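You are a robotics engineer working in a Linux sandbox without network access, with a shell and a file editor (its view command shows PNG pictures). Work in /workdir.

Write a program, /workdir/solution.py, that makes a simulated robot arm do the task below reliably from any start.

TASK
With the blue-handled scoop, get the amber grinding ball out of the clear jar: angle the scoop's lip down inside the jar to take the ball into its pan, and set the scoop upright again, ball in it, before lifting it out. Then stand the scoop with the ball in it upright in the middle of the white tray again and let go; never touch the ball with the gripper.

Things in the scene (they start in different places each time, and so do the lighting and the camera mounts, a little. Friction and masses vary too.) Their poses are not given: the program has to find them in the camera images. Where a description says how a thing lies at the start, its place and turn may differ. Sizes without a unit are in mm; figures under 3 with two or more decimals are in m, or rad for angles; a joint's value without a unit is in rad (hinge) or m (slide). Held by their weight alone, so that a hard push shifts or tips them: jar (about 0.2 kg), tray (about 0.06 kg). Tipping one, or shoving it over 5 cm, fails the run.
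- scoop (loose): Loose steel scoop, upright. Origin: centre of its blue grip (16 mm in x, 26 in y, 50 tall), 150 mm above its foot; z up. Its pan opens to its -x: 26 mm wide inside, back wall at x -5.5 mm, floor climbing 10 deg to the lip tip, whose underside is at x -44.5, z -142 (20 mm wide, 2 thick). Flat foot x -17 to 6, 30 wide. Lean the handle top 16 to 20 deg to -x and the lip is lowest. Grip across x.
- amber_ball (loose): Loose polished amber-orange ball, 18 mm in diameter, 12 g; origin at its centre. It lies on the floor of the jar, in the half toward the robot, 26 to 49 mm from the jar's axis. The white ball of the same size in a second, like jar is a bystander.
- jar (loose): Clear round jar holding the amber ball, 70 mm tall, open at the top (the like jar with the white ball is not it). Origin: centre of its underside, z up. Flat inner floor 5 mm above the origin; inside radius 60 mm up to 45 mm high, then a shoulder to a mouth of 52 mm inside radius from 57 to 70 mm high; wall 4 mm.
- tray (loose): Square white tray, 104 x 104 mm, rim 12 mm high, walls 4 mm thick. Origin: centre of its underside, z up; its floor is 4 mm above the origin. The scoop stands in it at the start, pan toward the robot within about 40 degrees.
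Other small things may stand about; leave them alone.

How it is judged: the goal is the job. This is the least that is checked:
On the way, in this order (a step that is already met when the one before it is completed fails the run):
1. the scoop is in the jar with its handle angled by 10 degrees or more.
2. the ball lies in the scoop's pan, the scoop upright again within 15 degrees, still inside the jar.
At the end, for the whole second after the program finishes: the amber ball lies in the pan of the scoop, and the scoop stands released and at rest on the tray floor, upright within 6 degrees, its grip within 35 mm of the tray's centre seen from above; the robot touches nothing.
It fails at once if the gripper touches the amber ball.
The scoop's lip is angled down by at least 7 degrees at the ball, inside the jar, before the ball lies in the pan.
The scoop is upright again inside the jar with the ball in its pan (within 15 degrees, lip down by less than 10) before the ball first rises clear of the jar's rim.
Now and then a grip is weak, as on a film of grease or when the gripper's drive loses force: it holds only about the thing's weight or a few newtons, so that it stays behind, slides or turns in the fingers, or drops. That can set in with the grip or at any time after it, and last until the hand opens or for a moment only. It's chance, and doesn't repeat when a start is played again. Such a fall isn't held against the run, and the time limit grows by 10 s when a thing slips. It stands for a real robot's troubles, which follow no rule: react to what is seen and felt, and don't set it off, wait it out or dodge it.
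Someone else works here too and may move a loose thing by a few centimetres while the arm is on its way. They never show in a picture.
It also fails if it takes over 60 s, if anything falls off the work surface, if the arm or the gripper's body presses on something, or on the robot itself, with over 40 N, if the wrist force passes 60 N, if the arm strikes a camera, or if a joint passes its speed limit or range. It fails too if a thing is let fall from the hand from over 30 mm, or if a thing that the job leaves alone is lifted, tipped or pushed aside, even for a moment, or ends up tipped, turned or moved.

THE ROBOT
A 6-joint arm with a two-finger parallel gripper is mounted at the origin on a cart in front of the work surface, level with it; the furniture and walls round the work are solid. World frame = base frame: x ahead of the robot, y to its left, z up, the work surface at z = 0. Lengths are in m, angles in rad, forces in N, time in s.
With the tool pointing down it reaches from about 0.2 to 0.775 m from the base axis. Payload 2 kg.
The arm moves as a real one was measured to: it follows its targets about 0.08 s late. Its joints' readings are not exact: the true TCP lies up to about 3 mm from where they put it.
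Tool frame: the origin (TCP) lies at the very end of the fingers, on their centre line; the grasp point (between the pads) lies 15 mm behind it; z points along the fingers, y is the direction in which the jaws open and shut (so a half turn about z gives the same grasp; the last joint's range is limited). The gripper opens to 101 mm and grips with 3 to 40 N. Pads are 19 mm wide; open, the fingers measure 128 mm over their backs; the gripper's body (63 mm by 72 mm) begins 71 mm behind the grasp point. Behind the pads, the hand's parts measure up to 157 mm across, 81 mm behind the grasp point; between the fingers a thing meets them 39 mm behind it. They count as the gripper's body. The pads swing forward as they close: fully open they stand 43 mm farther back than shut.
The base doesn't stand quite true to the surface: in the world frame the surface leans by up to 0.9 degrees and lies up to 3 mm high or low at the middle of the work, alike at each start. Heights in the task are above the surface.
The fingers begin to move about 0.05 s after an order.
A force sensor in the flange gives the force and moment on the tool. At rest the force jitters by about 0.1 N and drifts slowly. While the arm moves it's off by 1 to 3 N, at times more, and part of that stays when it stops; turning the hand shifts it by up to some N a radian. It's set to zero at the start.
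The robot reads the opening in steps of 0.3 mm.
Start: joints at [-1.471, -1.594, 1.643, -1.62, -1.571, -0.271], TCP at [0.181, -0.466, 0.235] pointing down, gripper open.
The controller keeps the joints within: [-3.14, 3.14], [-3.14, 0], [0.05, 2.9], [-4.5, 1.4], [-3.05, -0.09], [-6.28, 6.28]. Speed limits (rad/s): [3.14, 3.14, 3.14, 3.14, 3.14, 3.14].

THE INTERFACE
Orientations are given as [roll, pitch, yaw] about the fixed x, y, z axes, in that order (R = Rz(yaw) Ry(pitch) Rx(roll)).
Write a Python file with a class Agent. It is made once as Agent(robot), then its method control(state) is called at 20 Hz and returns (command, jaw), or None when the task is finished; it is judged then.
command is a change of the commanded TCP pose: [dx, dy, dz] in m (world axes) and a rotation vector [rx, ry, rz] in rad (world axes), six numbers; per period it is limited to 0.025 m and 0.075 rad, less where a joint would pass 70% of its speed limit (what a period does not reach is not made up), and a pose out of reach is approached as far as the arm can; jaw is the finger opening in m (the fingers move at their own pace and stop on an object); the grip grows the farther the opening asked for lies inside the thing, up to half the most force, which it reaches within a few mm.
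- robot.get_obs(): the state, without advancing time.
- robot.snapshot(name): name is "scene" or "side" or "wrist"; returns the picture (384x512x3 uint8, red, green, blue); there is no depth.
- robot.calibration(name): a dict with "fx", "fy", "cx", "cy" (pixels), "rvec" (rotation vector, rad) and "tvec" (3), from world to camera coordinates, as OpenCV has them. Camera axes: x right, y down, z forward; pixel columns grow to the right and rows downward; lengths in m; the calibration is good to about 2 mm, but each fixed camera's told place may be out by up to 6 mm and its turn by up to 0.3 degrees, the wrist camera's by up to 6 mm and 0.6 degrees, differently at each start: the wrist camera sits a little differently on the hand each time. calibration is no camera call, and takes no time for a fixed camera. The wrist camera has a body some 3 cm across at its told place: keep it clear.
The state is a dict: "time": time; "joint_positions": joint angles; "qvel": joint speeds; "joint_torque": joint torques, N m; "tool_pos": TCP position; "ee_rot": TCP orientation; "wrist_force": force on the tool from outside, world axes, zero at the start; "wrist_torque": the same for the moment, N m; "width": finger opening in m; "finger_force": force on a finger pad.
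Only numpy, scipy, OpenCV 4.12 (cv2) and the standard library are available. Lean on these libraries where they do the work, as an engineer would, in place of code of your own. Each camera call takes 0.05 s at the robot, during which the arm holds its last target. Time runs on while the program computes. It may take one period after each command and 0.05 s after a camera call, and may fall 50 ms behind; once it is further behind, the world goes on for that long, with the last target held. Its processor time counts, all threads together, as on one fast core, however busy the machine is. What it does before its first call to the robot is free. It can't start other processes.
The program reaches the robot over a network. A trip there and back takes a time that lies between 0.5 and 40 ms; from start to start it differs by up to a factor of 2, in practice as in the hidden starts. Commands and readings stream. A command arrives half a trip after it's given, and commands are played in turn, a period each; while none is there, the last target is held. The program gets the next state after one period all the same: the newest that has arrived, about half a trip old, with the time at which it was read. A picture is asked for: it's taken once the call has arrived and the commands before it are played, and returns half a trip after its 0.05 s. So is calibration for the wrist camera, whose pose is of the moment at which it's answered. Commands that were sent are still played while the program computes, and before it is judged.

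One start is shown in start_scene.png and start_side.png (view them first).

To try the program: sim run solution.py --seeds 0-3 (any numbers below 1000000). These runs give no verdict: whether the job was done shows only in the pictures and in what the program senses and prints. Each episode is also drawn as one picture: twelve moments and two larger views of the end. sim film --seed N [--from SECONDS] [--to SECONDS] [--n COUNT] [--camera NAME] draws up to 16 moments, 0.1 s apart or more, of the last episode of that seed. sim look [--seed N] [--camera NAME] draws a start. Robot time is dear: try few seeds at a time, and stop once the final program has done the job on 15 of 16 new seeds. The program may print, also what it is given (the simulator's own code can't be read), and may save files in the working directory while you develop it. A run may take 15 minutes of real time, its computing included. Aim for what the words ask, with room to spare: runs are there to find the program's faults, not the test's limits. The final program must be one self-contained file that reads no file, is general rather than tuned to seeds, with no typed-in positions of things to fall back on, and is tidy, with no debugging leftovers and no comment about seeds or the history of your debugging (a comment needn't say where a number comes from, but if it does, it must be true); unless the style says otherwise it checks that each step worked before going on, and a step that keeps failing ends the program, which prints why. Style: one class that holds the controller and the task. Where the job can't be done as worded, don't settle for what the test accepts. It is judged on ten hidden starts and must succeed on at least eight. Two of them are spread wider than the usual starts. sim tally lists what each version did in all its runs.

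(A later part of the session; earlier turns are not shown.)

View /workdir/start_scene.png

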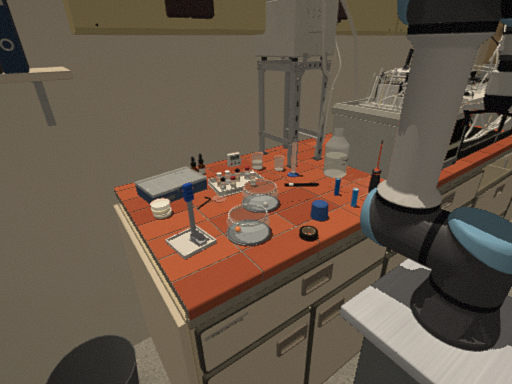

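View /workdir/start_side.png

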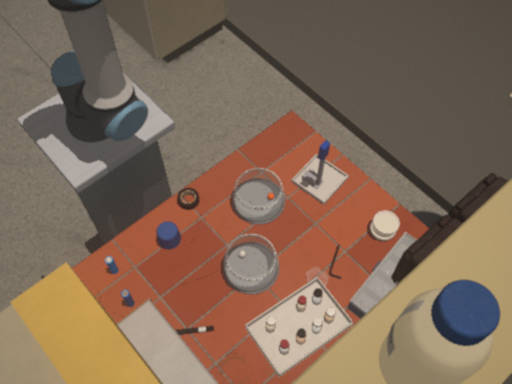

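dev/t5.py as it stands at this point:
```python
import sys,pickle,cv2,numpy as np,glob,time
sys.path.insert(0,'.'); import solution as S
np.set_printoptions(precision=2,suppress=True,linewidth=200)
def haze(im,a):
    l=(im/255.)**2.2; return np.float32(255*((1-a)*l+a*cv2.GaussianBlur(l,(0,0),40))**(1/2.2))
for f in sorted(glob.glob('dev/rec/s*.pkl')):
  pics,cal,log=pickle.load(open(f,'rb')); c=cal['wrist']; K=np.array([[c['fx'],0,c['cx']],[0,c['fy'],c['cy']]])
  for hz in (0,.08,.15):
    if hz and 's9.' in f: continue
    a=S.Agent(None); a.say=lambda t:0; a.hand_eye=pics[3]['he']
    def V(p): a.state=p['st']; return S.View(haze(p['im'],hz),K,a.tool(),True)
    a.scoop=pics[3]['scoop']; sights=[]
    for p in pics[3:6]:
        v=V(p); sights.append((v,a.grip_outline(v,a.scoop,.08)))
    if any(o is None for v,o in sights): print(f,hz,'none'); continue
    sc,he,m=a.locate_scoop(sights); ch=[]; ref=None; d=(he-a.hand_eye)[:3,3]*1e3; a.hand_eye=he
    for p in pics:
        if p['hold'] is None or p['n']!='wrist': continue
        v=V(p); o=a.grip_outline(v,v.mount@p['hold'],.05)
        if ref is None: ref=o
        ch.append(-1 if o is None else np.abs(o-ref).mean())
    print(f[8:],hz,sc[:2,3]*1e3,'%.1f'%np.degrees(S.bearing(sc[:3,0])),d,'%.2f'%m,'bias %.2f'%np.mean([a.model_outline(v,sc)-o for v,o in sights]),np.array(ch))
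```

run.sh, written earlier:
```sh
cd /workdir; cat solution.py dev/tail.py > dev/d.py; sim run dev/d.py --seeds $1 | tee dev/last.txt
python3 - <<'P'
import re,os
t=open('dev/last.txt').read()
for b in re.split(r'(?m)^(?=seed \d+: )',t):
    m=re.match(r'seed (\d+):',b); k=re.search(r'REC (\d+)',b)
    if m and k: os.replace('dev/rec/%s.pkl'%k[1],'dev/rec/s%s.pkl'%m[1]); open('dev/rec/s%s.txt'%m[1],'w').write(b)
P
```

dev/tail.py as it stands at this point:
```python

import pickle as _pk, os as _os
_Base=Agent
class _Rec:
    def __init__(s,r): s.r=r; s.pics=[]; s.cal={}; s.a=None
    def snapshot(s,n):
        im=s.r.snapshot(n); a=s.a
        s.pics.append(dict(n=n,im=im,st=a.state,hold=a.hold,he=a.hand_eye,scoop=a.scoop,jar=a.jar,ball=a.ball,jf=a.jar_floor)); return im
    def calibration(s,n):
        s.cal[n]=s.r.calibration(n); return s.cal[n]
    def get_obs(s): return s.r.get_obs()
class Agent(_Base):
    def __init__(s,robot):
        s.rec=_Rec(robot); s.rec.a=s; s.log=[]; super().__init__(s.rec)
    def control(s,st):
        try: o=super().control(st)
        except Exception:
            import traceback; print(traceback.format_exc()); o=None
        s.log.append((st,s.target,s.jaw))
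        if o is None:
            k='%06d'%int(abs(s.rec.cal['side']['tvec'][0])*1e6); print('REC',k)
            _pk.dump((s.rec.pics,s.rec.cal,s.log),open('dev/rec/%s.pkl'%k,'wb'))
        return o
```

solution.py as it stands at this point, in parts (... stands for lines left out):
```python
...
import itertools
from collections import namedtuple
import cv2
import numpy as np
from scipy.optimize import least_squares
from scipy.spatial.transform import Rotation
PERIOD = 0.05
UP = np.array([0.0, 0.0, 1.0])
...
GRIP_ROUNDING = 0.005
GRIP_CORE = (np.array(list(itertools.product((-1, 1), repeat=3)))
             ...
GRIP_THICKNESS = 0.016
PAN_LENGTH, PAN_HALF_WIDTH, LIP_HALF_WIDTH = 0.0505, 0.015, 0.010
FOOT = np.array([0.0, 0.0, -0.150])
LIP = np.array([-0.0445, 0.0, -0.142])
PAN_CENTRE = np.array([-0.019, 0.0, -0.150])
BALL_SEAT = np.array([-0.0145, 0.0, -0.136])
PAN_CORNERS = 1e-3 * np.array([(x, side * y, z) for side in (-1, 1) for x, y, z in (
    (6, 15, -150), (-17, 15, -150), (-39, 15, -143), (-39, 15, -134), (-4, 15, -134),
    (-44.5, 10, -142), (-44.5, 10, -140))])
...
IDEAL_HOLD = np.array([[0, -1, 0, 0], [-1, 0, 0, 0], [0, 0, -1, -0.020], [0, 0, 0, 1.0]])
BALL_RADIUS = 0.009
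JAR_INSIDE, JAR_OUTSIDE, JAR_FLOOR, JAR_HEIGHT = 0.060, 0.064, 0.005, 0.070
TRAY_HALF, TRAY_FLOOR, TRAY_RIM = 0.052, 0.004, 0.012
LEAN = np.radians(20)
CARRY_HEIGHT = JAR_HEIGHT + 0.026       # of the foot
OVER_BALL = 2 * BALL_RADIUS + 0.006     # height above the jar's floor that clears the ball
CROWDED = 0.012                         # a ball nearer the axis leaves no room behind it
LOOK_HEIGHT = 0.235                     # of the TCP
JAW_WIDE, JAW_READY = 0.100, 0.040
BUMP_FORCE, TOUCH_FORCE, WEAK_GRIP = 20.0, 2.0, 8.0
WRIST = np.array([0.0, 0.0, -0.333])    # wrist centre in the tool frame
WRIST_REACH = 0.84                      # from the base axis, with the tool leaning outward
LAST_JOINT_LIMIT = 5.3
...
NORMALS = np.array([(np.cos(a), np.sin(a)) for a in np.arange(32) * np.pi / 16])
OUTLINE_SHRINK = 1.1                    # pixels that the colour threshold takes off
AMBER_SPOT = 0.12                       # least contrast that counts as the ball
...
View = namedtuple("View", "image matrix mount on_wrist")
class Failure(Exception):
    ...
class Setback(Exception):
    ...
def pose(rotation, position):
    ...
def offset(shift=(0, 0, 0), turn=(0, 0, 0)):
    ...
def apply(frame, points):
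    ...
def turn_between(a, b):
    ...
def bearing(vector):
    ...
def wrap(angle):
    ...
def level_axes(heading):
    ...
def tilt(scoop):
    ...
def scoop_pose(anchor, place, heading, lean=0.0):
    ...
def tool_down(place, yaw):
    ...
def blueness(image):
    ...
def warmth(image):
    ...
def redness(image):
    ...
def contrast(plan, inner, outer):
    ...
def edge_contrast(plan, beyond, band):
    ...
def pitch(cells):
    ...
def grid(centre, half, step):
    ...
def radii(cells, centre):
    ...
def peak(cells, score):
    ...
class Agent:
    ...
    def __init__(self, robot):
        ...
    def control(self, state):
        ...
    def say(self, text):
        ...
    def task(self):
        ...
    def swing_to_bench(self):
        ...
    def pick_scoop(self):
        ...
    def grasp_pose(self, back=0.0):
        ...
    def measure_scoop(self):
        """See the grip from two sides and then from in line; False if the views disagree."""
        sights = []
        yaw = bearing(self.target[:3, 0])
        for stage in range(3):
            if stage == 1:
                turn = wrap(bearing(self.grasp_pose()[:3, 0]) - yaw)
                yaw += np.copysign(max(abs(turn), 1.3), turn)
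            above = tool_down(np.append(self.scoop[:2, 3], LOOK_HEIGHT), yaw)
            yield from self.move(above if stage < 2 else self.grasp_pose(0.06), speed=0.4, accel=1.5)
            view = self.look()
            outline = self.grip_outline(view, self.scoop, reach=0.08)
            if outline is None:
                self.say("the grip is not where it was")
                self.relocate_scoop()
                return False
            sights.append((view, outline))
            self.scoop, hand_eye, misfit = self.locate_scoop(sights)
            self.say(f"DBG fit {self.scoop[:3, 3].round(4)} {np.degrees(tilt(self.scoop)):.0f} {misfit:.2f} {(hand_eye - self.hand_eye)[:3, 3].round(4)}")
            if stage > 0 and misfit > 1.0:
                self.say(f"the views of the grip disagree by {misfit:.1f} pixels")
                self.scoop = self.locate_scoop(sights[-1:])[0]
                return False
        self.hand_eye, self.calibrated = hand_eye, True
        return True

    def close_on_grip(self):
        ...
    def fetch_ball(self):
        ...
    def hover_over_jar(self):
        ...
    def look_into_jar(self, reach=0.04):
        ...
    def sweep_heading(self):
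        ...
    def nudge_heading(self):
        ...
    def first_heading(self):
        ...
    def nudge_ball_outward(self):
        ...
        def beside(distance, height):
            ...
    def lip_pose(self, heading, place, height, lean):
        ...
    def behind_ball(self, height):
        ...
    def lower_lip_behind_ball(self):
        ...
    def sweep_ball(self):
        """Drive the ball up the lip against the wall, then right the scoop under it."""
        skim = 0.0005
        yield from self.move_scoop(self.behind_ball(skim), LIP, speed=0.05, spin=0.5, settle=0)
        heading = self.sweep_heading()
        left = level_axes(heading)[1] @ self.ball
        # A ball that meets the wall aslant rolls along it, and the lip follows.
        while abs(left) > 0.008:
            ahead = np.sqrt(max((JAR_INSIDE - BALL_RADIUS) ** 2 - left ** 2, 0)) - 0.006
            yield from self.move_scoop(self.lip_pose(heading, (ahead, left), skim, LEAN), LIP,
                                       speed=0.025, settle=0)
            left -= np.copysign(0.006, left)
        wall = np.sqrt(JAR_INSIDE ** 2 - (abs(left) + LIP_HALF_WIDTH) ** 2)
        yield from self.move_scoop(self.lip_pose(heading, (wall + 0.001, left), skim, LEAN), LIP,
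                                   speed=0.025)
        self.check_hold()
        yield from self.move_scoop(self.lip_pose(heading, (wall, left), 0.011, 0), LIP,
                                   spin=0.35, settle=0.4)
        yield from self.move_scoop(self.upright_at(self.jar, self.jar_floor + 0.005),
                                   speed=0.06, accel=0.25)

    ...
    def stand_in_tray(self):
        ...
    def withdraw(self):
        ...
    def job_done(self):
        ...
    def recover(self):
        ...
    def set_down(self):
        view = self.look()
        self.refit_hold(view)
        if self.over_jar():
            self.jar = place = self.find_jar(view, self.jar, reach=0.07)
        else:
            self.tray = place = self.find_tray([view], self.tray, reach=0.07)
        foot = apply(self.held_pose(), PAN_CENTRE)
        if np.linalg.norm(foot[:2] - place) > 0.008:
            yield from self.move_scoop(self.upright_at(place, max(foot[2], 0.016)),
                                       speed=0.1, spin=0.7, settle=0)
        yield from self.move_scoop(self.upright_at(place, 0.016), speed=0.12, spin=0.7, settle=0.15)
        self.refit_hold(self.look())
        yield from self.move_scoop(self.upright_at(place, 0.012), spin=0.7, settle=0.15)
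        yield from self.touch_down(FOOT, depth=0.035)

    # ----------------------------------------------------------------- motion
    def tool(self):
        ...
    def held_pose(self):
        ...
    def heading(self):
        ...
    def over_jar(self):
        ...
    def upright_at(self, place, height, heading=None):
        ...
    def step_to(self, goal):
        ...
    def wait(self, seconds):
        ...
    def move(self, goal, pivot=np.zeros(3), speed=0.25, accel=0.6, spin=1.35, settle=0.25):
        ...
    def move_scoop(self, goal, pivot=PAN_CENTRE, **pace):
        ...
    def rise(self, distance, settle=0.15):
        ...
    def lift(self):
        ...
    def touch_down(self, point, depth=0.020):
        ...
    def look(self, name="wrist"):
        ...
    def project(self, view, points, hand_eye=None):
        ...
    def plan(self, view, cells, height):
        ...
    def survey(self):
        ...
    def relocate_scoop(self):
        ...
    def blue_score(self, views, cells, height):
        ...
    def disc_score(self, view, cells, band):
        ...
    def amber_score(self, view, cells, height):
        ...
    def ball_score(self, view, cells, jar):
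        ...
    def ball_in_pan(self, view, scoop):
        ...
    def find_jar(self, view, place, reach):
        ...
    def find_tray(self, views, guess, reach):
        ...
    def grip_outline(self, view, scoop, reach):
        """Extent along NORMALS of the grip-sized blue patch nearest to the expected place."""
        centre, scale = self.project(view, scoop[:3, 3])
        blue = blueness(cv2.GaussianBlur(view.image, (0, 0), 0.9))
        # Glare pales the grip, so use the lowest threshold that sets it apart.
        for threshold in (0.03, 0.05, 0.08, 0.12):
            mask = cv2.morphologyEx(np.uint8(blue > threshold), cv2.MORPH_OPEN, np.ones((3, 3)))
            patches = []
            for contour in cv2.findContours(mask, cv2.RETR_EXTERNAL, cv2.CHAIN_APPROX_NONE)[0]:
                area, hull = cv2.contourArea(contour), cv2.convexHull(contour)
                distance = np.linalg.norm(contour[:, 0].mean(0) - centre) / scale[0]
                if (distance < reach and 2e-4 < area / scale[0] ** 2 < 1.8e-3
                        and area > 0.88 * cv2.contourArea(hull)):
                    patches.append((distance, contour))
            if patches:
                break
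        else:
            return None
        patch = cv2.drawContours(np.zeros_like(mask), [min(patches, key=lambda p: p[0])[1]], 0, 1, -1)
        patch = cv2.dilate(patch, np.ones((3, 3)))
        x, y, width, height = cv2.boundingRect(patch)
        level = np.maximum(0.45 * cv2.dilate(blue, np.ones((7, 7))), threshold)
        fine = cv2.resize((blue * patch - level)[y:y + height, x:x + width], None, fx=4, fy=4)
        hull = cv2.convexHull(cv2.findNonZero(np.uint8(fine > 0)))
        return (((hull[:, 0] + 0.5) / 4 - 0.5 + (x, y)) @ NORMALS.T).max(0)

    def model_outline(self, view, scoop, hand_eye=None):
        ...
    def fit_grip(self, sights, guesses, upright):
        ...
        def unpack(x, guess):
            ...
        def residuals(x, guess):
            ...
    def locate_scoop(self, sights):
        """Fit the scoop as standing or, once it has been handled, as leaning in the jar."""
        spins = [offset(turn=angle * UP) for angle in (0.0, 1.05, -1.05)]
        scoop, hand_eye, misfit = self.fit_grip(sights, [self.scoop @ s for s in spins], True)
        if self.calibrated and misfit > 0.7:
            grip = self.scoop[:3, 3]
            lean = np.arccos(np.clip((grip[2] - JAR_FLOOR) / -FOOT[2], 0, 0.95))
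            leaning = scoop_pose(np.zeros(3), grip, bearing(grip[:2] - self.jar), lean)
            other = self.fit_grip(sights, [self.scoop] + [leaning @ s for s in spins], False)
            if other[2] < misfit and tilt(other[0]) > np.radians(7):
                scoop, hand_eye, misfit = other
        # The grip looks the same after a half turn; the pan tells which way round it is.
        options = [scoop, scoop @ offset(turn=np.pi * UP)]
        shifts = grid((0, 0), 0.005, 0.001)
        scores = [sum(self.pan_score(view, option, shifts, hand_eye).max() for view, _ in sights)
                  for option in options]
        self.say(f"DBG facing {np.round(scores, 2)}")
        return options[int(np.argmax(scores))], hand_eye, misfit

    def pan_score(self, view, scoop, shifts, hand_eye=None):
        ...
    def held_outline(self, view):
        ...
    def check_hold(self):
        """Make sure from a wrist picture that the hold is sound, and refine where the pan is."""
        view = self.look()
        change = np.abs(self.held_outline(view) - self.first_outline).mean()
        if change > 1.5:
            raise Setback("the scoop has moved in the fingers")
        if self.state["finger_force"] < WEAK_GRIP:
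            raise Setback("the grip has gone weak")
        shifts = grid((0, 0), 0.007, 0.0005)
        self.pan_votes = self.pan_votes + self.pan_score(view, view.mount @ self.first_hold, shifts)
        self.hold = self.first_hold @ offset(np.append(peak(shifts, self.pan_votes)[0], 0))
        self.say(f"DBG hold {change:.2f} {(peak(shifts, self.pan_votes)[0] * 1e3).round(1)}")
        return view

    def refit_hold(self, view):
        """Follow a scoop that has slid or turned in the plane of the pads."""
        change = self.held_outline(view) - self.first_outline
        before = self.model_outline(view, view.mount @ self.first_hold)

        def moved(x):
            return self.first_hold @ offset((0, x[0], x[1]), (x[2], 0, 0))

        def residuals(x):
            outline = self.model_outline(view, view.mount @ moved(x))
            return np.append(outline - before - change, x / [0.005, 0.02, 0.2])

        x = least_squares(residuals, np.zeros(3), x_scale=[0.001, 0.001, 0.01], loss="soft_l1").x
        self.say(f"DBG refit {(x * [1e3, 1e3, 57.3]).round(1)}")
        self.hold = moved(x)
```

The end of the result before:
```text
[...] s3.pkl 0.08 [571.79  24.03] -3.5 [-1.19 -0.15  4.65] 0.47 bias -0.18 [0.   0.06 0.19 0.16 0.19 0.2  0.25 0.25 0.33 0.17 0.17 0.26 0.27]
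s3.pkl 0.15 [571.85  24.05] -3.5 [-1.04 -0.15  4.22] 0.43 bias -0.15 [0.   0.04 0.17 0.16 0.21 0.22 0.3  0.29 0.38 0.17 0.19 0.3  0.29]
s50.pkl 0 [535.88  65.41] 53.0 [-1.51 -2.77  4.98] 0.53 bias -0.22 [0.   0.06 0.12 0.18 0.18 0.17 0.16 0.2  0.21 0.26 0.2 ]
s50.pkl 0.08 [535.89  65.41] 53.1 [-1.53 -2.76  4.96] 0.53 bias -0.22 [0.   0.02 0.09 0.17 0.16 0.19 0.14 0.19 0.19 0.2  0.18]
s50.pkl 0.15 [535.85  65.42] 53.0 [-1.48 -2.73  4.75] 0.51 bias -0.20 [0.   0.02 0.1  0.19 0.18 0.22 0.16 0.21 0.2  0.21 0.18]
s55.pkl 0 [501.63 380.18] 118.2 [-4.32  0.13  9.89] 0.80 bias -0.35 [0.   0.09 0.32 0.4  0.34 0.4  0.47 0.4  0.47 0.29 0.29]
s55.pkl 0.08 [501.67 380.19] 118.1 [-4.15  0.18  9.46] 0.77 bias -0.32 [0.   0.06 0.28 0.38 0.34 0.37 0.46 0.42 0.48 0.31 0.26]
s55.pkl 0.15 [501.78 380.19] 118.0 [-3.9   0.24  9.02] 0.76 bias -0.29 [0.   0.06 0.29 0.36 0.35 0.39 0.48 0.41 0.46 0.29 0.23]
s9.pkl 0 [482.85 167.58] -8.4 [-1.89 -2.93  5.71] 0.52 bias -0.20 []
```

```bash
cd /workdir; python3 - <<'E'
s=open('solution.py').read()
s=s.replace("cv2.MORPH_OPEN, np.ones((3, 3)))","cv2.MORPH_OPEN, round_brush)")
s=s.replace("        # Glare pales","        round_brush = cv2.getStructuringElement(cv2.MORPH_ELLIPSE, (7, 7))\n        # Glare pales")
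open('solution.py','w').write(s)
E
for k in 0.7 0.4 0.1; do sed -i "s/^OUTLINE_SHRINK = [0-9.]*/OUTLINE_SHRINK = $k/" solution.py; python3 dev/t5.py | grep 'pkl 0 '; done
```

```text
s2.pkl 0 [425.51 259.58] -3.7 [ 3.99 -1.91  2.53] 0.48 bias -0.01 [0.   0.07 0.29 0.57 0.55 0.59 0.64 0.58 0.49 0.55 0.57 0.56 0.54 0.43]
s3.pkl 0 [571.82  24.01] -3.6 [-0.15  0.11  2.14] 0.39 bias -0.06 [0.   0.09 0.21 0.19 0.23 0.2  0.26 0.26 0.35 0.21 0.2  0.25 0.28]
s50.pkl 0 [535.88  65.43] 52.9 [-0.5  -2.54  2.27] 0.41 bias -0.07 [0.   0.06 0.12 0.18 0.18 0.17 0.16 0.2  0.21 0.26 0.2 ]
s55.pkl 0 [501.54 380.14] 118.0 [-3.37  0.43  7.12] 0.65 bias -0.22 [0.   0.09 0.32 0.4  0.34 0.4  0.47 0.4  0.47 0.29 0.29]
s9.pkl 0 [482.92 167.57] -8.3 [-0.75 -2.71  2.44] 0.41 bias -0.06 []
s2.pkl 0 [425.6 259.6] -3.8 [ 4.92 -1.75  0.33] 0.51 bias 0.09 [0.   0.07 0.29 0.57 0.55 0.59 0.64 0.58 0.49 0.55 0.57 0.56 0.54 0.43]
s3.pkl 0 [571.86  24.02] -3.7 [ 0.7   0.3  -0.01] 0.38 bias 0.04 [0.   0.09 0.21 0.19 0.23 0.2  0.26 0.26 0.35 0.21 0.2  0.25 0.28]
s50.pkl 0 [535.87  65.44] 52.9 [ 0.26 -2.36  0.22] 0.40 bias 0.04 [0.   0.06 0.12 0.18 0.18 0.17 0.16 0.2  0.21 0.26 0.2 ]
s55.pkl 0 [501.48 380.1 ] 117.9 [-2.64  0.65  5.03] 0.57 bias -0.12 [0.   0.09 0.32 0.4  0.34 0.4  0.47 0.4  0.47 0.29 0.29]
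s9.pkl 0 [482.98 167.56] -8.2 [ 0.1  -2.54 -0.02] 0.41 bias 0.04 []
s2.pkl 0 [425.68 259.63] -3.8 [ 5.85 -1.58 -1.87] 0.58 bias 0.19 [0.   0.07 0.29 0.57 0.55 0.59 0.64 0.58 0.49 0.55 0.57 0.56 0.54 0.43]
s3.pkl 0 [571.91  24.03] -3.9 [ 1.54  0.49 -2.18] 0.44 bias 0.15 [0.   0.09 0.21 0.19 0.23 0.2  0.26 0.26 0.35 0.21 0.2  0.25 0.28]
s50.pkl 0 [535.87  65.45] 52.8 [ 1.02 -2.18 -1.85] 0.46 bias 0.16 [0.   0.06 0.12 0.18 0.18 0.17 0.16 0.2  0.21 0.26 0.2 ]
s55.pkl 0 [501.42 380.06] 117.7 [-1.91  0.88  2.92] 0.53 bias -0.02 [0.   0.09 0.32 0.4  0.34 0.4  0.47 0.4  0.47 0.29 0.29]
s9.pkl 0 [483.03 167.54] -8.1 [ 0.95 -2.38 -2.48] 0.47 bias 0.15 []
```

```bash
cd /workdir; sed -i "s/^OUTLINE_SHRINK = [0-9.]*/OUTLINE_SHRINK = 0.5/; s/stage > 0 and misfit > 1.0/stage > 0 and misfit > 1.2/" solution.py; bash dev/run.sh 9,4,52,14,20,10 | grep -v -e 'DBG hold 0\.' -e 'DBG disc 0.[3-9]' -e drawn
```

```text
seed 9: ran (31.6 s, 0.09 s of it while the program computed)
  peaks (forces smoothed over 0.04 s; joint_speed as a share of its limit): {'wrist_N': 5.52, 'joint_speed': 0.49}
  printed:
      0.0 s  DBG blue 0.97
      0.0 s  DBG tray [0.4783 0.1816] 0.44
      0.0 s  DBG survey [0.479 0.171] [0.478 0.182] [(0.046, array([0.472, 0.35 ]), array([0.021, 0.035])), (0.001, array([0.622, 0.291]), array([-0.026,  0.014]))]
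      3.1 s  DBG facing [0.49 0.33]
      3.1 s  DBG fit [0.4823 0.1651 0.1542] 0 0.45 [0. 0. 0.]
      5.0 s  DBG facing [1.12 0.74]
      5.0 s  DBG fit [0.4831 0.1676 0.1541] 0 0.45 [-0.0002 -0.0027  0.0009]
      5.7 s  DBG facing [1.73 1.12]
      5.7 s  DBG fit [0.4833 0.1677 0.1541] 0 0.47 [-0.0002 -0.0029  0.0012]
      8.0 s  DBG in pan? 0.00 [ 9.2 -2.1  0. ]
     11.8 s  DBG jar [0.4725 0.3505] ball [0.0246 0.0302] 0.37
     14.4 s  DBG jar [0.4748 0.3502] ball [0.0223 0.0277] 0.24
     16.3 s  DBG floor 0.0082
     16.6 s  DBG jar [0.4751 0.3505] ball [0.0218 0.0287] 0.22
     22.6 s  DBG in pan? 0.38 [-0.3 -2.4 -0. ]
     22.6 s  the ball is in the pan
     25.5 s  DBG tray [0.4728 0.1821] 0.63
     26.7 s  DBG tray [0.4736 0.182 ] 0.60
     30.2 s  DBG tray [0.4737 0.1822] 0.61
     30.2 s  DBG released 11 mm from the tray's centre, misfit 0.36
     30.2 s  DBG in pan? 0.33 [-1.2 -4.2  0. ]
     30.2 s  done: the scoop stands in the tray with the ball in its pan
    REC 437509
seed 4: ran (36.03 s, 0.1 s of it while the program computed)
  peaks (forces smoothed over 0.04 s; joint_speed as a share of its limit): {'wrist_N': 5.26, 'joint_speed': 0.42}
  printed:
      0.0 s  DBG blue 0.90
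      0.0 s  DBG tray [0.545  0.1718] 0.42
      0.0 s  DBG survey [0.556 0.195] [0.545 0.172] [(0.002, array([0.489, 0.331]), array([-0.033,  0.01 ])), (0.055, array([ 0.557, -0.005]), array([-0.011,  0.   ]))]
      3.4 s  DBG facing [0.61 0.4 ]
      3.4 s  DBG fit [0.561  0.191  0.1537] 0 0.57 [0. 0. 0.]
      5.1 s  DBG facing [1.16 0.73]
      5.1 s  DBG fit [0.5598 0.1917 0.1539] 0 0.47 [-0.0006 -0.0001 -0.0024]
      6.6 s  DBG facing [1.79 1.09]
      6.6 s  DBG fit [0.5597 0.1917 0.1538] 0 0.47 [-0.0004 -0.0001 -0.0029]
      8.9 s  DBG in pan? 0.00 [-1.3  2.1 -0. ]
     11.8 s  DBG jar [ 0.5611 -0.0071] ball [-0.0142  0.0023] 0.40
     16.0 s  DBG jar [ 0.558  -0.0091] ball [-0.0121  0.0031] 0.20
     18.8 s  DBG floor 0.0031
     19.1 s  DBG jar [ 0.5582 -0.0092] ball [-0.01   0.004] 0.42
     26.9 s  DBG in pan? 0.41 [-0.3  4.2  0. ]
     26.9 s  the ball is in the pan
     29.8 s  DBG tray [0.5506 0.1762] 0.67
     31.1 s  DBG tray [0.5505 0.1756] 0.62
     34.7 s  DBG tray [0.5506 0.176 ] 0.64
     34.7 s  DBG released 9 mm from the tray's centre, misfit 0.44
     34.7 s  DBG in pan? 0.38 [0.9 5.1 0. ]
     34.7 s  done: the scoop stands in the tray with the ball in its pan
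    REC 399139
seed 52: stopped at 60.00 s: out of time (60.0 s, 0.1 s of it while the program computed)
  peaks (forces smoothed over 0.04 s; joint_speed as a share of its limit): {'wrist_N': 24.7, 'joint_speed': 0.5}
  printed:
      0.0 s  DBG blue 0.97
      0.0 s  DBG tray [0.6068 0.1043] 0.38
      0.0 s  DBG survey [0.613 0.109] [0.607 0.104] [(0.046, array([0.621, 0.312]), array([-0.005,  0.037])), (0.002, array([0.44 , 0.253]), array([ 0.053, -0.003]))]
      3.2 s  DBG facing [0.52 0.32]
      3.2 s  DBG fit [0.6022 0.1081 0.154 ] 0 0.29 [0. 0. 0.]
      5.0 s  DBG facing [1.13 0.77]
      5.0 s  DBG fit [0.606  0.1066 0.154 ] 0 0.38 [0.004  0.0001 0.    ]
      5.8 s  DBG facing [1.73 1.13]
      5.8 s  DBG fit [0.6059 0.1065 0.154 ] 0 0.39 [ 0.0043  0.0002 -0.0006]
      8.0 s  DBG in pan? 0.00 [ 2.6 -4.   0. ]
     11.2 s  DBG hold 1.43 [1.4 1.5]
     11.2 s  DBG jar [0.6156 0.3078] ball [-0.0057  0.0375] 0.39
     14.0 s  DBG jar [0.6165 0.3082] ball [-0.0054  0.0341] 0.26
     15.8 s  DBG floor 0.0083
     16.1 s  DBG jar [0.6159 0.3087] ball [-0.0063  0.035 ] 0.23
     22.3 s  DBG in pan? 0.00 [-7.7  0.7  0. ]
     22.3 s  the sweep missed the ball
     23.5 s  the scoop has moved in the fingers
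     23.5 s  DBG refit [-4.9 11.2  1.3]
     25.3 s  the hand ran into something
     27.5 s  DBG relocate [0.   0.   0.   0.   0.01 0.01 0.27 0.54 0.54 0.52 0.9  0.96 0.96 0.99
     0.99 0.99]
     28.2 s  DBG facing [0.36 0.45]
     28.2 s  DBG fit [0.6188 0.2972 0.1546] 0 0.18 [0. 0. 0.]
     32.0 s  DBG facing [0.8  0.74]
     32.0 s  DBG fit [0.6179 0.2975 0.1573] 0 0.33 [0. 0. 0.]
     32.7 s  DBG facing [1.14 1.1 ]
     32.7 s  DBG fit [0.618  0.2975 0.1571] 0 0.33 [0. 0. 0.]
     36.0 s  DBG in pan? 0.00 [ 1.1  8.6 -0. ]
     40.8 s  DBG jar [0.6048 0.3711] ball [-0.0082 -0.044 ] 0.31
     45.4 s  the hand ran into something
     45.4 s  DBG refit [ 2.5 -3.9 -2.4]
     45.6 s  the hand ran into something
     48.0 s  DBG relocate [0.02 0.02 0.02 0.01 0.01 0.01 0.42 0.76 0.88 0.94 0.96 0.95 0.95 0.95
     0.89 0.43]
     49.0 s  DBG facing [0.26 0.28]
     49.0 s  DBG fit [0.5171 0.4109 0.1344] 37 0.24 [0. 0. 0.]
     52.6 s  DBG facing [0.73 0.7 ]
     52.6 s  DBG fit [0.5184 0.4102 0.138 ] 35 0.33 [0. 0. 0.]
     53.8 s  DBG facing [0.99 1.  ]
     53.8 s  DBG fit [0.5185 0.4101 0.1395] 35 0.52 [0. 0. 0.]
     57.9 s  the scoop has moved in the fingers
     57.9 s  DBG refit [ 4.5 -9.1 -4.3]
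     58.9 s  DBG refit [ 4.6 -9.  -4.1]
seed 14: ran (34.34 s, 0.11 s of it while the program computed)
  peaks (forces smoothed over 0.04 s; joint_speed as a share of its limit): {'wrist_N': 5.99, 'joint_speed': 0.42}
  printed:
      0.0 s  DBG blue 0.92
      0.0 s  DBG tray [ 0.6305 -0.0094] 0.44
      0.0 s  DBG survey [ 0.611 -0.025] [ 0.63  -0.009] [(0.001, array([0.427, 0.236]), array([ 0.018, -0.051])), (0.022, array([0.562, 0.328]), array([0.028, 0.002]))]
      3.0 s  DBG facing [0.42 0.57]
      3.0 s  DBG fit [ 0.6068 -0.0257  0.1541] 0 0.45 [0. 0. 0.]
      6.1 s  DBG facing [1.15 0.8 ]
      6.1 s  DBG fit [ 0.6096 -0.0259  0.1541] 0 0.40 [ 0.002  -0.0014  0.0015]
      6.9 s  DBG facing [1.72 1.16]
      6.9 s  DBG fit [ 0.6097 -0.0258  0.1541] 0 0.38 [ 0.0019 -0.0015  0.0019]
      9.1 s  DBG in pan? 0.00 [ 3.3 -3.9 -0. ]
     12.8 s  DBG jar [0.5621 0.3303] ball [ 0.0237 -0.0015] 0.34
     15.5 s  DBG disc 0.29
     15.5 s  DBG jar [0.5596 0.3301] ball [ 0.0251 -0.0019] 0.37
     17.4 s  DBG floor 0.0089
     17.7 s  DBG jar [0.562 0.33 ] ball [ 0.0232 -0.0007] 0.39
     24.6 s  DBG in pan? 0.36 [-0.7  1.5  0. ]
     24.6 s  the ball is in the pan
     28.2 s  DBG tray [ 0.6228 -0.0076] 0.74
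     29.5 s  DBG tray [ 0.6231 -0.0071] 0.72
     33.0 s  DBG tray [ 0.6228 -0.0072] 0.75
     33.0 s  DBG released 9 mm from the tray's centre, misfit 0.28
     33.0 s  DBG in pan? 0.36 [-0.   0.3  0. ]
     33.0 s  done: the scoop stands in the tray with the ball in its pan
    REC 392264
seed 20: ran (32.36 s, 0.08 s of it while the program computed)
  peaks (forces smoothed over 0.04 s; joint_speed as a share of its limit): {'wrist_N': 7.02, 'joint_speed': 0.43}
  printed:
      0.0 s  DBG blue 0.99
      0.0 s  DBG tray [0.5521 0.1567] 0.37
      0.0 s  DBG survey [0.541 0.154] [0.552 0.157] [(0.001, array([0.445, 0.316]), array([-0.034,  0.001])), (0.056, array([ 0.552, -0.014]), array([0.028, 0.027]))]
      3.1 s  DBG facing [0.47 0.21]
      3.1 s  DBG fit [0.5345 0.1596 0.1542] 0 0.37 [0. 0. 0.]
      4.9 s  DBG facing [1.01 0.47]
      4.9 s  DBG fit [0.5363 0.1588 0.1541] 0 0.36 [ 0.0011 -0.      0.0022]
      5.6 s  DBG facing [1.54 0.68]
      5.6 s  DBG fit [0.5362 0.1588 0.1542] 0 0.38 [ 0.0008 -0.      0.0027]
      7.9 s  DBG in pan? 0.00 [-6.1 -4.2 -0. ]
     12.1 s  DBG jar [ 0.548  -0.0078] ball [0.0271 0.0273] 0.40
     14.8 s  DBG jar [ 0.5494 -0.0069] ball [0.0254 0.0259] 0.27
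     17.1 s  DBG floor 0.0048
     17.4 s  DBG jar [ 0.5493 -0.0068] ball [0.0256 0.0258] 0.24
     23.4 s  DBG in pan? 0.39 [-0.3 -3.6 -0. ]
     23.4 s  the ball is in the pan
     26.3 s  DBG tray [0.5426 0.1675] 0.59
     27.5 s  DBG tray [0.5428 0.1684] 0.63
     31.0 s  DBG tray [0.5433 0.1677] 0.65
     31.0 s  DBG released 11 mm from the tray's centre, misfit 0.62
     31.0 s  DBG in pan? 0.32 [-0.8 -3.1  0. ]
     31.0 s  done: the scoop stands in the tray with the ball in its pan
    REC 455971
seed 10: ran (34.41 s, 0.1 s of it while the program computed)
  peaks (forces smoothed over 0.04 s; joint_speed as a share of its limit): {'wrist_N': 6.76, 'joint_speed': 0.46}
  printed:
      0.0 s  DBG blue 0.79
      0.0 s  DBG tray [0.6194 0.1344] 0.37
      0.0 s  DBG survey [0.637 0.136] [0.619 0.134] [(0.006, array([0.465, 0.269]), array([0.017, 0.006])), (0.001, array([0.628, 0.328]), array([-0.041,  0.01 ]))]
      3.3 s  DBG facing [0.58 0.33]
      3.3 s  DBG fit [0.6384 0.1338 0.154 ] 0 0.34 [0. 0. 0.]
      5.6 s  DBG facing [1.2  0.78]
      5.6 s  DBG fit [0.6408 0.129  0.1541] 0 0.48 [0.0035 0.0036 0.001 ]
      6.4 s  DBG facing [1.82 1.16]
      6.4 s  DBG fit [0.6407 0.129  0.154 ] 0 0.47 [0.0035 0.0036 0.0008]
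      8.6 s  DBG in pan? 0.00 [2.  1.9 0. ]
     12.8 s  DBG jar [0.4641 0.2655] ball [ 0.0251 -0.0007] 0.38
     15.8 s  DBG jar [0.4646 0.2661] ball [ 0.0237 -0.0009] 0.39
     18.1 s  DBG floor 0.0059
     18.4 s  DBG jar [0.4651 0.2661] ball [ 0.0234 -0.0005] 0.38
     25.1 s  DBG in pan? 0.40 [-0.7 -3.8  0. ]
     25.1 s  the ball is in the pan
     28.2 s  DBG tray [0.6255 0.127 ] 0.76
     29.5 s  DBG tray [0.626  0.1274] 0.71
     33.0 s  DBG tray [0.6256 0.1273] 0.74
     33.0 s  DBG released 9 mm from the tray's centre, misfit 0.30
     33.0 s  DBG in pan? 0.39 [ 0.4 -4.6  0. ]
     33.0 s  done: the scoop stands in the tray with the ball in its pan
    REC 408279
6 run
```

```bash
cd /workdir; grep -A75 '^seed 52:' dev/last.txt | grep -e hold -e disc | head -20; sim film --seed 52 --from 8 --to 27 --n 16 --camera wrist; sim film --seed 52 --from 27 --to 60 --n 16 --camera side
```

```text
      8.0 s  DBG hold 0.15 [1.6 1.1]
      8.0 s  DBG hold 0.15 [1.6 1.1]
      9.3 s  DBG hold 0.27 [1.6 1.3]
     11.2 s  DBG hold 1.43 [1.4 1.5]
     11.2 s  DBG disc 0.36
     14.0 s  DBG hold 0.18 [1.4 1.5]
     14.0 s  DBG disc 0.39
     16.1 s  DBG hold 0.15 [-7.  2.]
     16.1 s  DBG disc 0.45
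     19.2 s  DBG hold 0.33 [-7.  2.]
     22.3 s  DBG hold 0.25 [-7.  2.]
     23.5 s  DBG disc 0.40
     34.9 s  DBG hold 0.07 [3.3 2.4]
     36.0 s  DBG hold 0.13 [3.4 2.5]
     37.0 s  DBG hold 0.16 [ 1.2 -0.5]
     40.8 s  DBG hold 0.70 [ 1.3 -0.5]
     40.8 s  DBG disc 0.40
     45.4 s  DBG disc 0.30
     56.0 s  DBG hold 0.71 [-7.  1.]
     57.9 s  DBG disc 0.30
picture: /workdir/pics/part_0_52.png
picture: /workdir/pics/part_1_52.png
```

View /workdir/pics/part_0_52.png

View /workdir/pics/part_1_52.png

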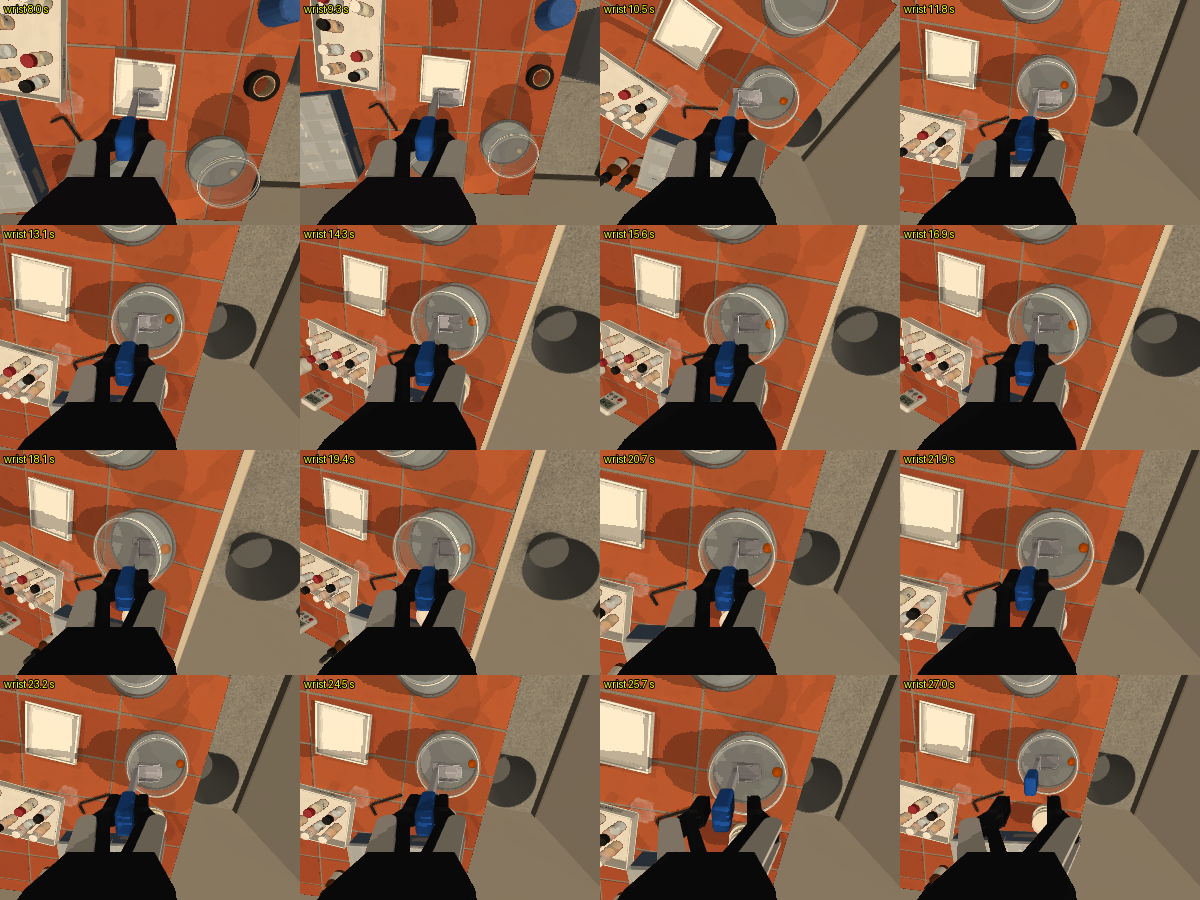

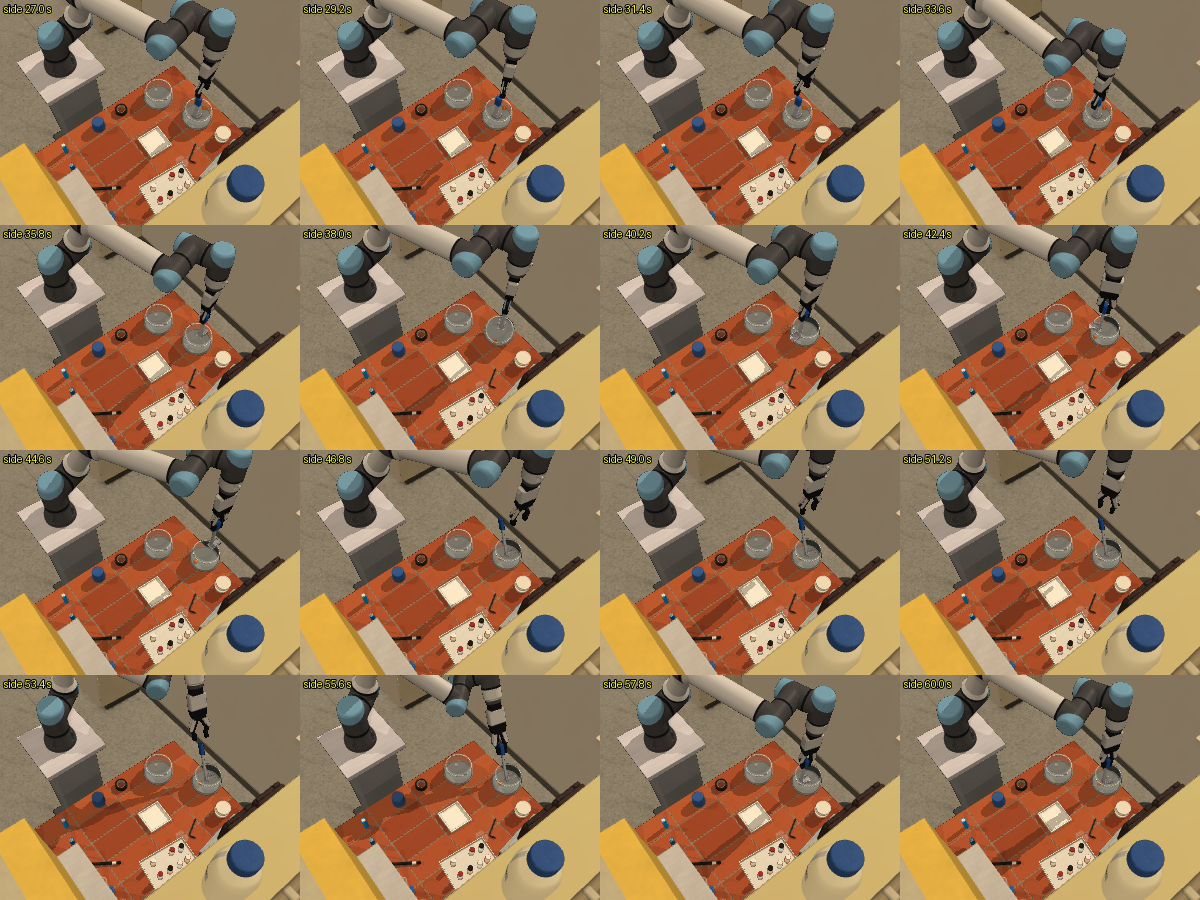

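```bash
cd /workdir; python3 - <<'E'
s=open('solution.py').read()
def rep(a,b):
    global s
    assert a in s,a
    s=s.replace(a,b)
rep('''        change = np.abs(self.held_outline(view) - self.first_outline).mean()
        if change > 1.5:
''','''        # Blue things behind the grip can only add to its outline, so just the loss counts.
        change = np.maximum(self.first_outline - self.held_outline(view), 0).mean()
        if change > 0.9:
''')
rep('''        shifts = grid((0, 0), 0.007, 0.0005)
        self.pan_votes = self.pan_votes + self.pan_score(view, view.mount @ self.first_hold, shifts)
''','''        shifts = grid((0, 0), 0.006, 0.0005)
        likely = np.exp(-((shifts / [0.015, 0.025]) ** 2).sum(-1)) * (np.abs(shifts[..., 0]) < 0.0036)
        self.pan_votes += likely * self.pan_score(view, view.mount @ self.first_hold, shifts)
''')
rep('''        # The grip looks the same after a half turn; the pan tells which way round it is.
        options = [scoop, scoop @ offset(turn=np.pi * UP)]
        shifts = grid((0, 0), 0.005, 0.001)
        scores = [sum(self.pan_score(view, option, shifts, hand_eye).max() for view, _ in sights)
                  for option in options]
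''','''        # The grip looks the same after a half turn. On the white tray the pan's edges tell
        # which way round it is; after that, the way it was last held does.
        options = [scoop, scoop @ offset(turn=np.pi * UP)]
        if self.first_hold is None:
            shifts = grid((0, 0), 0.005, 0.001)
            scores = [sum(self.pan_score(view, option, shifts, hand_eye).max() for view, _ in sights)
                      for option in options]
        else:
            scores = [-np.linalg.norm(turn_between(self.scoop, option)) for option in options]
''')
rep('''        for stage in range(3):
            if stage == 1:
''','''        for stage in range(3):
            if stage == 1:
                if self.calibrated and tilt(self.scoop) < 0.01 and misfit < 0.7:
                    continue
''')
rep("        sights = []\n","        sights, misfit = [], np.inf\n")
rep("(wall + 0.001, left), skim, LEAN), LIP,\n                                   speed=0.025)","(wall + 0.002, left), skim, LEAN), LIP,\n                                   speed=0.03)")
rep("(wall, left), 0.011, 0)","(wall + 0.001, left), 0.011, 0)")
rep('''        foot = apply(self.held_pose(), PAN_CENTRE)
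        if np.linalg.norm(foot[:2] - place) > 0.008:
            yield from self.move_scoop(self.upright_at(place, max(foot[2], 0.016)),
                                       speed=0.1, spin=0.7, settle=0)
        yield from self.move_scoop(self.upright_at(place, 0.016), speed=0.12, spin=0.7, settle=0.15)
        self.refit_hold(self.look())
        yield from self.move_scoop(self.upright_at(place, 0.012), spin=0.7, settle=0.15)
        yield from self.touch_down(FOOT, depth=0.035)
''','''        foot = apply(self.held_pose(), PAN_CENTRE)
        if np.linalg.norm(foot[:2] - place) > 0.020:
            yield from self.move_scoop(self.upright_at(place, max(foot[2], 0.016)),
                                       speed=0.1, spin=0.7, settle=0)
        for height in (0.018, 0.015):
            yield from self.move_scoop(self.upright_at(place, height), speed=0.12, spin=0.7,
                                       settle=0.15)
            self.refit_hold(self.look())
        yield from self.touch_down(FOOT, depth=0.035)
''')
rep('''        self.hold = moved(x)
''','''        # Taking it to hang no higher than at first keeps the foot from being driven into a floor.
        self.hold = moved(np.minimum(x, [np.inf, 0, np.inf]))
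''')
open('solution.py','w').write(s)
t=open('dev/tail.py').read()
t=t.replace("        if o is None:\n","        if o is not None: o=s.inject(st,o)\n        if o is None or (st['time']>59.5 and not getattr(s,'sv',0)):\n            s.sv=1\n")
t+="    def inject(s,st,o): return o\n"
open('dev/tail.py','w').write(t)
E
cat > dev/inj.py <<'E'
_A=Agent
class Agent(_A):
    PLAN=@PLAN@
    def inject(s,st,o):
        k='%06d'%int(abs(s.rec.cal['side']['tvec'][0])*1e6)
        t0,n,w=s.PLAN[k]
        if st['time']>=t0:
            s.cnt=getattr(s,'cnt',0)+1
            if s.cnt==1: print('INJECT',st['time'],n,w)
            if s.cnt<=n: return o[0],w
        return o
E
sed 's/@PLAN@/{"437509":(17.5,8,.026),"455971":(23.0,2,.018),"408279":(9.3,2,.018),"392264":(14.2,8,.026)}/' dev/inj.py > dev/i.py
bash dev/run.sh 52 | grep -v -e 'DBG disc 0.[3-9]' -e drawn;  bash dev/run.sh 9,20,10,14 dev/i.py | grep -v -e 'DBG hold 0\.[0-3]' -e 'DBG disc 0.[3-9]' -e 'DBG tray' -e 'DBG blue' -e survey -e facing
```

```text
seed 52: ran (30.97 s, 0.1 s of it while the program computed)
  peaks (forces smoothed over 0.04 s; joint_speed as a share of its limit): {'wrist_N': 4.58, 'joint_speed': 0.5}
  printed:
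      0.0 s  DBG blue 0.97
      0.0 s  DBG tray [0.6068 0.1043] 0.38
      0.0 s  DBG survey [0.613 0.109] [0.607 0.104] [(0.046, array([0.621, 0.312]), array([-0.005,  0.037])), (0.002, array([0.44 , 0.253]), array([ 0.053, -0.003]))]
      3.2 s  DBG facing [0.52 0.32]
      3.2 s  DBG fit [0.6022 0.1081 0.154 ] 0 0.29 [0. 0. 0.]
      5.0 s  DBG facing [1.13 0.77]
      5.0 s  DBG fit [0.606  0.1066 0.154 ] 0 0.38 [0.004  0.0001 0.    ]
      5.8 s  DBG facing [1.73 1.13]
      5.8 s  DBG fit [0.6059 0.1065 0.154 ] 0 0.39 [ 0.0043  0.0002 -0.0006]
      8.0 s  DBG hold 0.06 [1.5 1. ]
      8.0 s  DBG hold 0.05 [1.5 1. ]
      8.0 s  DBG in pan? 0.00 [ 2.7 -3.9  0. ]
      9.3 s  DBG hold 0.13 [1.4 1.3]
     11.2 s  DBG hold 0.24 [1.3 1.4]
     11.2 s  DBG jar [0.6156 0.3078] ball [-0.0058  0.0375] 0.39
     14.0 s  DBG hold 0.11 [1.2 1.5]
     14.0 s  DBG jar [0.6165 0.3082] ball [-0.0053  0.0342] 0.26
     15.8 s  DBG floor 0.0083
     16.1 s  DBG hold 0.07 [1.2 1.4]
     16.1 s  DBG jar [0.6159 0.3087] ball [-0.0062  0.035 ] 0.23
     18.7 s  DBG hold 0.37 [1.2 1.2]
     21.9 s  DBG hold 0.08 [1.2 1.4]
     21.9 s  DBG in pan? 0.41 [-0.3  3.   0. ]
     21.9 s  the ball is in the pan
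     23.1 s  DBG hold 0.09 [1.2 1.5]
     24.8 s  DBG hold 0.37 [1.2 1.5]
     24.8 s  DBG tray [0.5986 0.0982] 0.63
     26.1 s  DBG hold 0.48 [1.2 1.5]
     26.1 s  DBG tray [0.5964 0.0988] 0.67
     29.6 s  DBG tray [0.5968 0.0986] 0.70
     29.6 s  DBG released 10 mm from the tray's centre, misfit 0.38
     29.6 s  DBG in pan? 0.40 [-0.7  4.7  0. ]
     29.6 s  done: the scoop stands in the tray with the ball in its pan
    REC 436852
1 run
seed 9: ran (31.17 s, 0.11 s of it while the program computed)
  peaks (forces smoothed over 0.04 s; joint_speed as a share of its limit): {'wrist_N': 7.14, 'joint_speed': 0.49}
  printed:
      3.1 s  DBG fit [0.4823 0.1651 0.1542] 0 0.46 [0. 0. 0.]
      5.0 s  DBG fit [0.4831 0.1676 0.1541] 0 0.46 [-0.0002 -0.0027  0.0009]
      5.8 s  DBG fit [0.4832 0.1677 0.1541] 0 0.48 [-0.0002 -0.0029  0.0014]
      8.0 s  DBG in pan? 0.00 [ 9.3 -2.   0. ]
     11.8 s  DBG jar [0.4725 0.3504] ball [0.0246 0.0302] 0.37
     14.4 s  DBG jar [0.4749 0.3502] ball [0.0223 0.0277] 0.24
     16.3 s  DBG floor 0.0082
     16.6 s  DBG jar [0.4751 0.3505] ball [0.0219 0.0287] 0.22
    INJECT 17.5 8 0.026
     19.2 s  DBG hold 0.86 [0.8 0.2]
     22.4 s  DBG in pan? 0.38 [ 0.8 -1.3 -0. ]
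     22.4 s  the ball is in the pan
     29.8 s  DBG released 12 mm from the tray's centre, misfit 0.34
     29.8 s  DBG in pan? 0.34 [-1.4 -2.8  0. ]
     29.8 s  done: the scoop stands in the tray with the ball in its pan
    REC 437509
seed 20: ran (42.58 s, 0.11 s of it while the program computed)
  peaks (forces smoothed over 0.04 s; joint_speed as a share of its limit): {'wrist_N': 6.48, 'joint_speed': 0.43}
  printed:
      3.1 s  DBG fit [0.5345 0.1596 0.1541] 0 0.36 [0. 0. 0.]
      4.9 s  DBG fit [0.5363 0.1588 0.1541] 0 0.36 [ 0.0011 -0.      0.0023]
      5.7 s  DBG fit [0.5362 0.1588 0.1542] 0 0.38 [ 0.0009 -0.      0.0027]
      7.9 s  DBG in pan? 0.00 [-8.6 -4.1 -0. ]
     12.1 s  DBG jar [ 0.548  -0.0073] ball [0.0271 0.0269] 0.40
     14.8 s  DBG jar [ 0.5494 -0.0069] ball [0.0255 0.026 ] 0.27
     17.1 s  DBG floor 0.0048
     17.4 s  DBG jar [ 0.5494 -0.0068] ball [0.0255 0.0259] 0.24
    INJECT 23.025 2 0.018
     23.1 s  DBG in pan? 0.39 [-0.5 -4.  -0. ]
     23.1 s  the ball is in the pan
     24.3 s  the scoop has moved in the fingers
     24.3 s  DBG refit [ 1.3 -9.2 -1.4]
     25.5 s  DBG refit [ 1.4 -9.7 -1.6]
     25.9 s  DBG refit [ 1.6 -9.8 -1.8]
     29.9 s  DBG relocate [0.   0.   0.   0.02 0.05 0.04 0.06 0.04 0.07 0.76 0.91 0.95 0.95 0.94
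     0.93 0.93]
     30.6 s  DBG fit [ 0.5386 -0.0212  0.1564] 0 0.35 [0. 0. 0.]
     31.3 s  DBG fit [ 0.5386 -0.0208  0.1566] 0 0.44 [0. 0. 0.]
     34.2 s  DBG in pan? 0.39 [-0.4 -3.8 -0. ]
     35.2 s  DBG hold 0.44 [-0.1  0.9]
     38.1 s  DBG hold 0.45 [-0.3  0.6]
     41.2 s  DBG released 10 mm from the tray's centre, misfit 0.57
     41.2 s  DBG in pan? 0.32 [-0.9 -2.9  0. ]
     41.2 s  done: the scoop stands in the tray with the ball in its pan
    REC 455971
seed 10: ran (41.23 s, 0.09 s of it while the program computed)
  peaks (forces smoothed over 0.04 s; joint_speed as a share of its limit): {'wrist_N': 5.43, 'joint_speed': 0.46}
  printed:
      3.3 s  DBG fit [0.6384 0.1338 0.1539] 0 0.36 [0. 0. 0.]
      5.6 s  DBG fit [0.6408 0.1289 0.1541] 0 0.49 [0.0036 0.0037 0.0009]
      6.3 s  DBG fit [0.6407 0.129  0.1541] 0 0.48 [0.0035 0.0036 0.0008]
      8.6 s  DBG in pan? 0.00 [ 4.3 -2.2  0. ]
    INJECT 9.325 2 0.018
      9.6 s  the scoop has left the fingers
      9.6 s  the scoop has left the fingers
     12.2 s  DBG released 11 mm from the tray's centre, misfit 0.43
     12.2 s  DBG in pan? 0.00 [ 9.  -1.6  0. ]
     12.2 s  DBG relocate [0.   0.   0.   0.   0.   0.   0.   0.   0.   0.02 0.8  0.96 0.97 0.98
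     0.98 0.96]
     12.8 s  DBG fit [0.6401 0.1291 0.1545] 0 0.39 [0. 0. 0.]
     13.6 s  DBG fit [0.6393 0.1294 0.1543] 0 0.80 [0. 0. 0.]
     15.8 s  DBG in pan? 0.00 [5.3 1.9 0. ]
     20.1 s  DBG jar [0.4641 0.2655] ball [ 0.0252 -0.0007] 0.38
     23.1 s  DBG jar [0.4647 0.2661] ball [ 0.0235 -0.0009] 0.39
     25.3 s  DBG floor 0.0062
     25.6 s  DBG jar [0.4652 0.266 ] ball [ 0.0235 -0.0003] 0.39
     32.0 s  DBG in pan? 0.39 [-0.5 -3.8  0. ]
     32.0 s  the ball is in the pan
     39.9 s  DBG released 9 mm from the tray's centre, misfit 0.30
     39.9 s  DBG in pan? 0.38 [ 0.5 -4.6  0. ]
     39.9 s  done: the scoop stands in the tray with the ball in its pan
    REC 408279
seed 14: ran (58.47 s, 0.1 s of it while the program computed)
  peaks (forces smoothed over 0.04 s; joint_speed as a share of its limit): {'wrist_N': 28.7, 'joint_speed': 0.43}
  printed:
      2.9 s  DBG fit [ 0.6068 -0.0257  0.1541] 0 0.44 [0. 0. 0.]
      6.1 s  DBG fit [ 0.6096 -0.0259  0.1541] 0 0.40 [ 0.0021 -0.0014  0.0014]
      6.9 s  DBG fit [ 0.6097 -0.0258  0.1541] 0 0.38 [ 0.002  -0.0015  0.0016]
      9.1 s  DBG in pan? 0.00 [ 5.  -1.5 -0. ]
     12.8 s  DBG hold 0.42 [ 0.4 -0.2]
     12.8 s  DBG jar [0.5622 0.3306] ball [ 0.0236 -0.0017] 0.34
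    INJECT 14.2167 8 0.026
     14.9 s  the hand ran into something
     14.9 s  DBG refit [-3.5 -7.7  4.4]
     15.0 s  the hand ran into something
     17.3 s  DBG relocate [0.   0.   0.   0.   0.02 0.62 0.95 0.97 0.99 0.99 0.98 0.96 0.59 0.
     0.   0.02]
     18.4 s  DBG fit [0.474  0.3426 0.1447] 33 0.70 [0. 0. 0.]
     20.1 s  DBG fit [0.4715 0.3371 0.1254] 40 0.32 [0. 0. 0.]
     22.1 s  DBG fit [0.4719 0.3373 0.1275] 40 0.42 [0. 0. 0.]
     26.4 s  DBG hold 0.46 [ 1.4 -0.5]
     26.4 s  DBG in pan? 0.00 [ 1.  -8.7  0. ]
     27.4 s  the scoop has moved in the fingers
     27.4 s  DBG refit [-0.1 -4.8 -0.2]
     28.6 s  DBG refit [-0.3 -4.2 -0.4]
     29.1 s  DBG refit [-0.3 -4.2 -0.4]
     32.3 s  DBG relocate [0.   0.   0.   0.   0.   0.   0.   0.   0.   0.15 0.9  0.97 0.95 0.98
     0.96 0.93]
     33.0 s  DBG fit [0.5402 0.3308 0.1567] 0 0.43 [0. 0. 0.]
     33.7 s  DBG fit [0.5407 0.3316 0.159 ] 0 0.50 [0. 0. 0.]
     36.6 s  DBG in pan? 0.00 [-2.6 -9.   0. ]
     38.3 s  DBG jar [0.5605 0.3311] ball [ 0.0358 -0.0026] 0.36
     41.0 s  DBG disc 0.29
     41.0 s  DBG jar [0.558 0.331] ball [ 0.0362 -0.0034] 0.34
     42.6 s  DBG floor 0.0098
     42.9 s  DBG jar [0.5616 0.3303] ball [ 0.0338 -0.0014] 0.31
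     48.9 s  DBG in pan? 0.36 [-0.8  2.  -0. ]
     48.9 s  the ball is in the pan
     57.1 s  DBG released 9 mm from the tray's centre, misfit 0.26
     57.1 s  DBG in pan? 0.35 [0.  0.7 0. ]
     57.1 s  done: the scoop stands in the tray with the ball in its pan
    REC 392264
seed 9 drawn, picture: /workdir/pics/film_21_9.png
seed 10 drawn, picture: /workdir/pics/film_21_10.png
seed 14 drawn, picture: /workdir/pics/film_21_14.png
seed 20 drawn, picture: /workdir/pics/film_21_20.png
4 run
```

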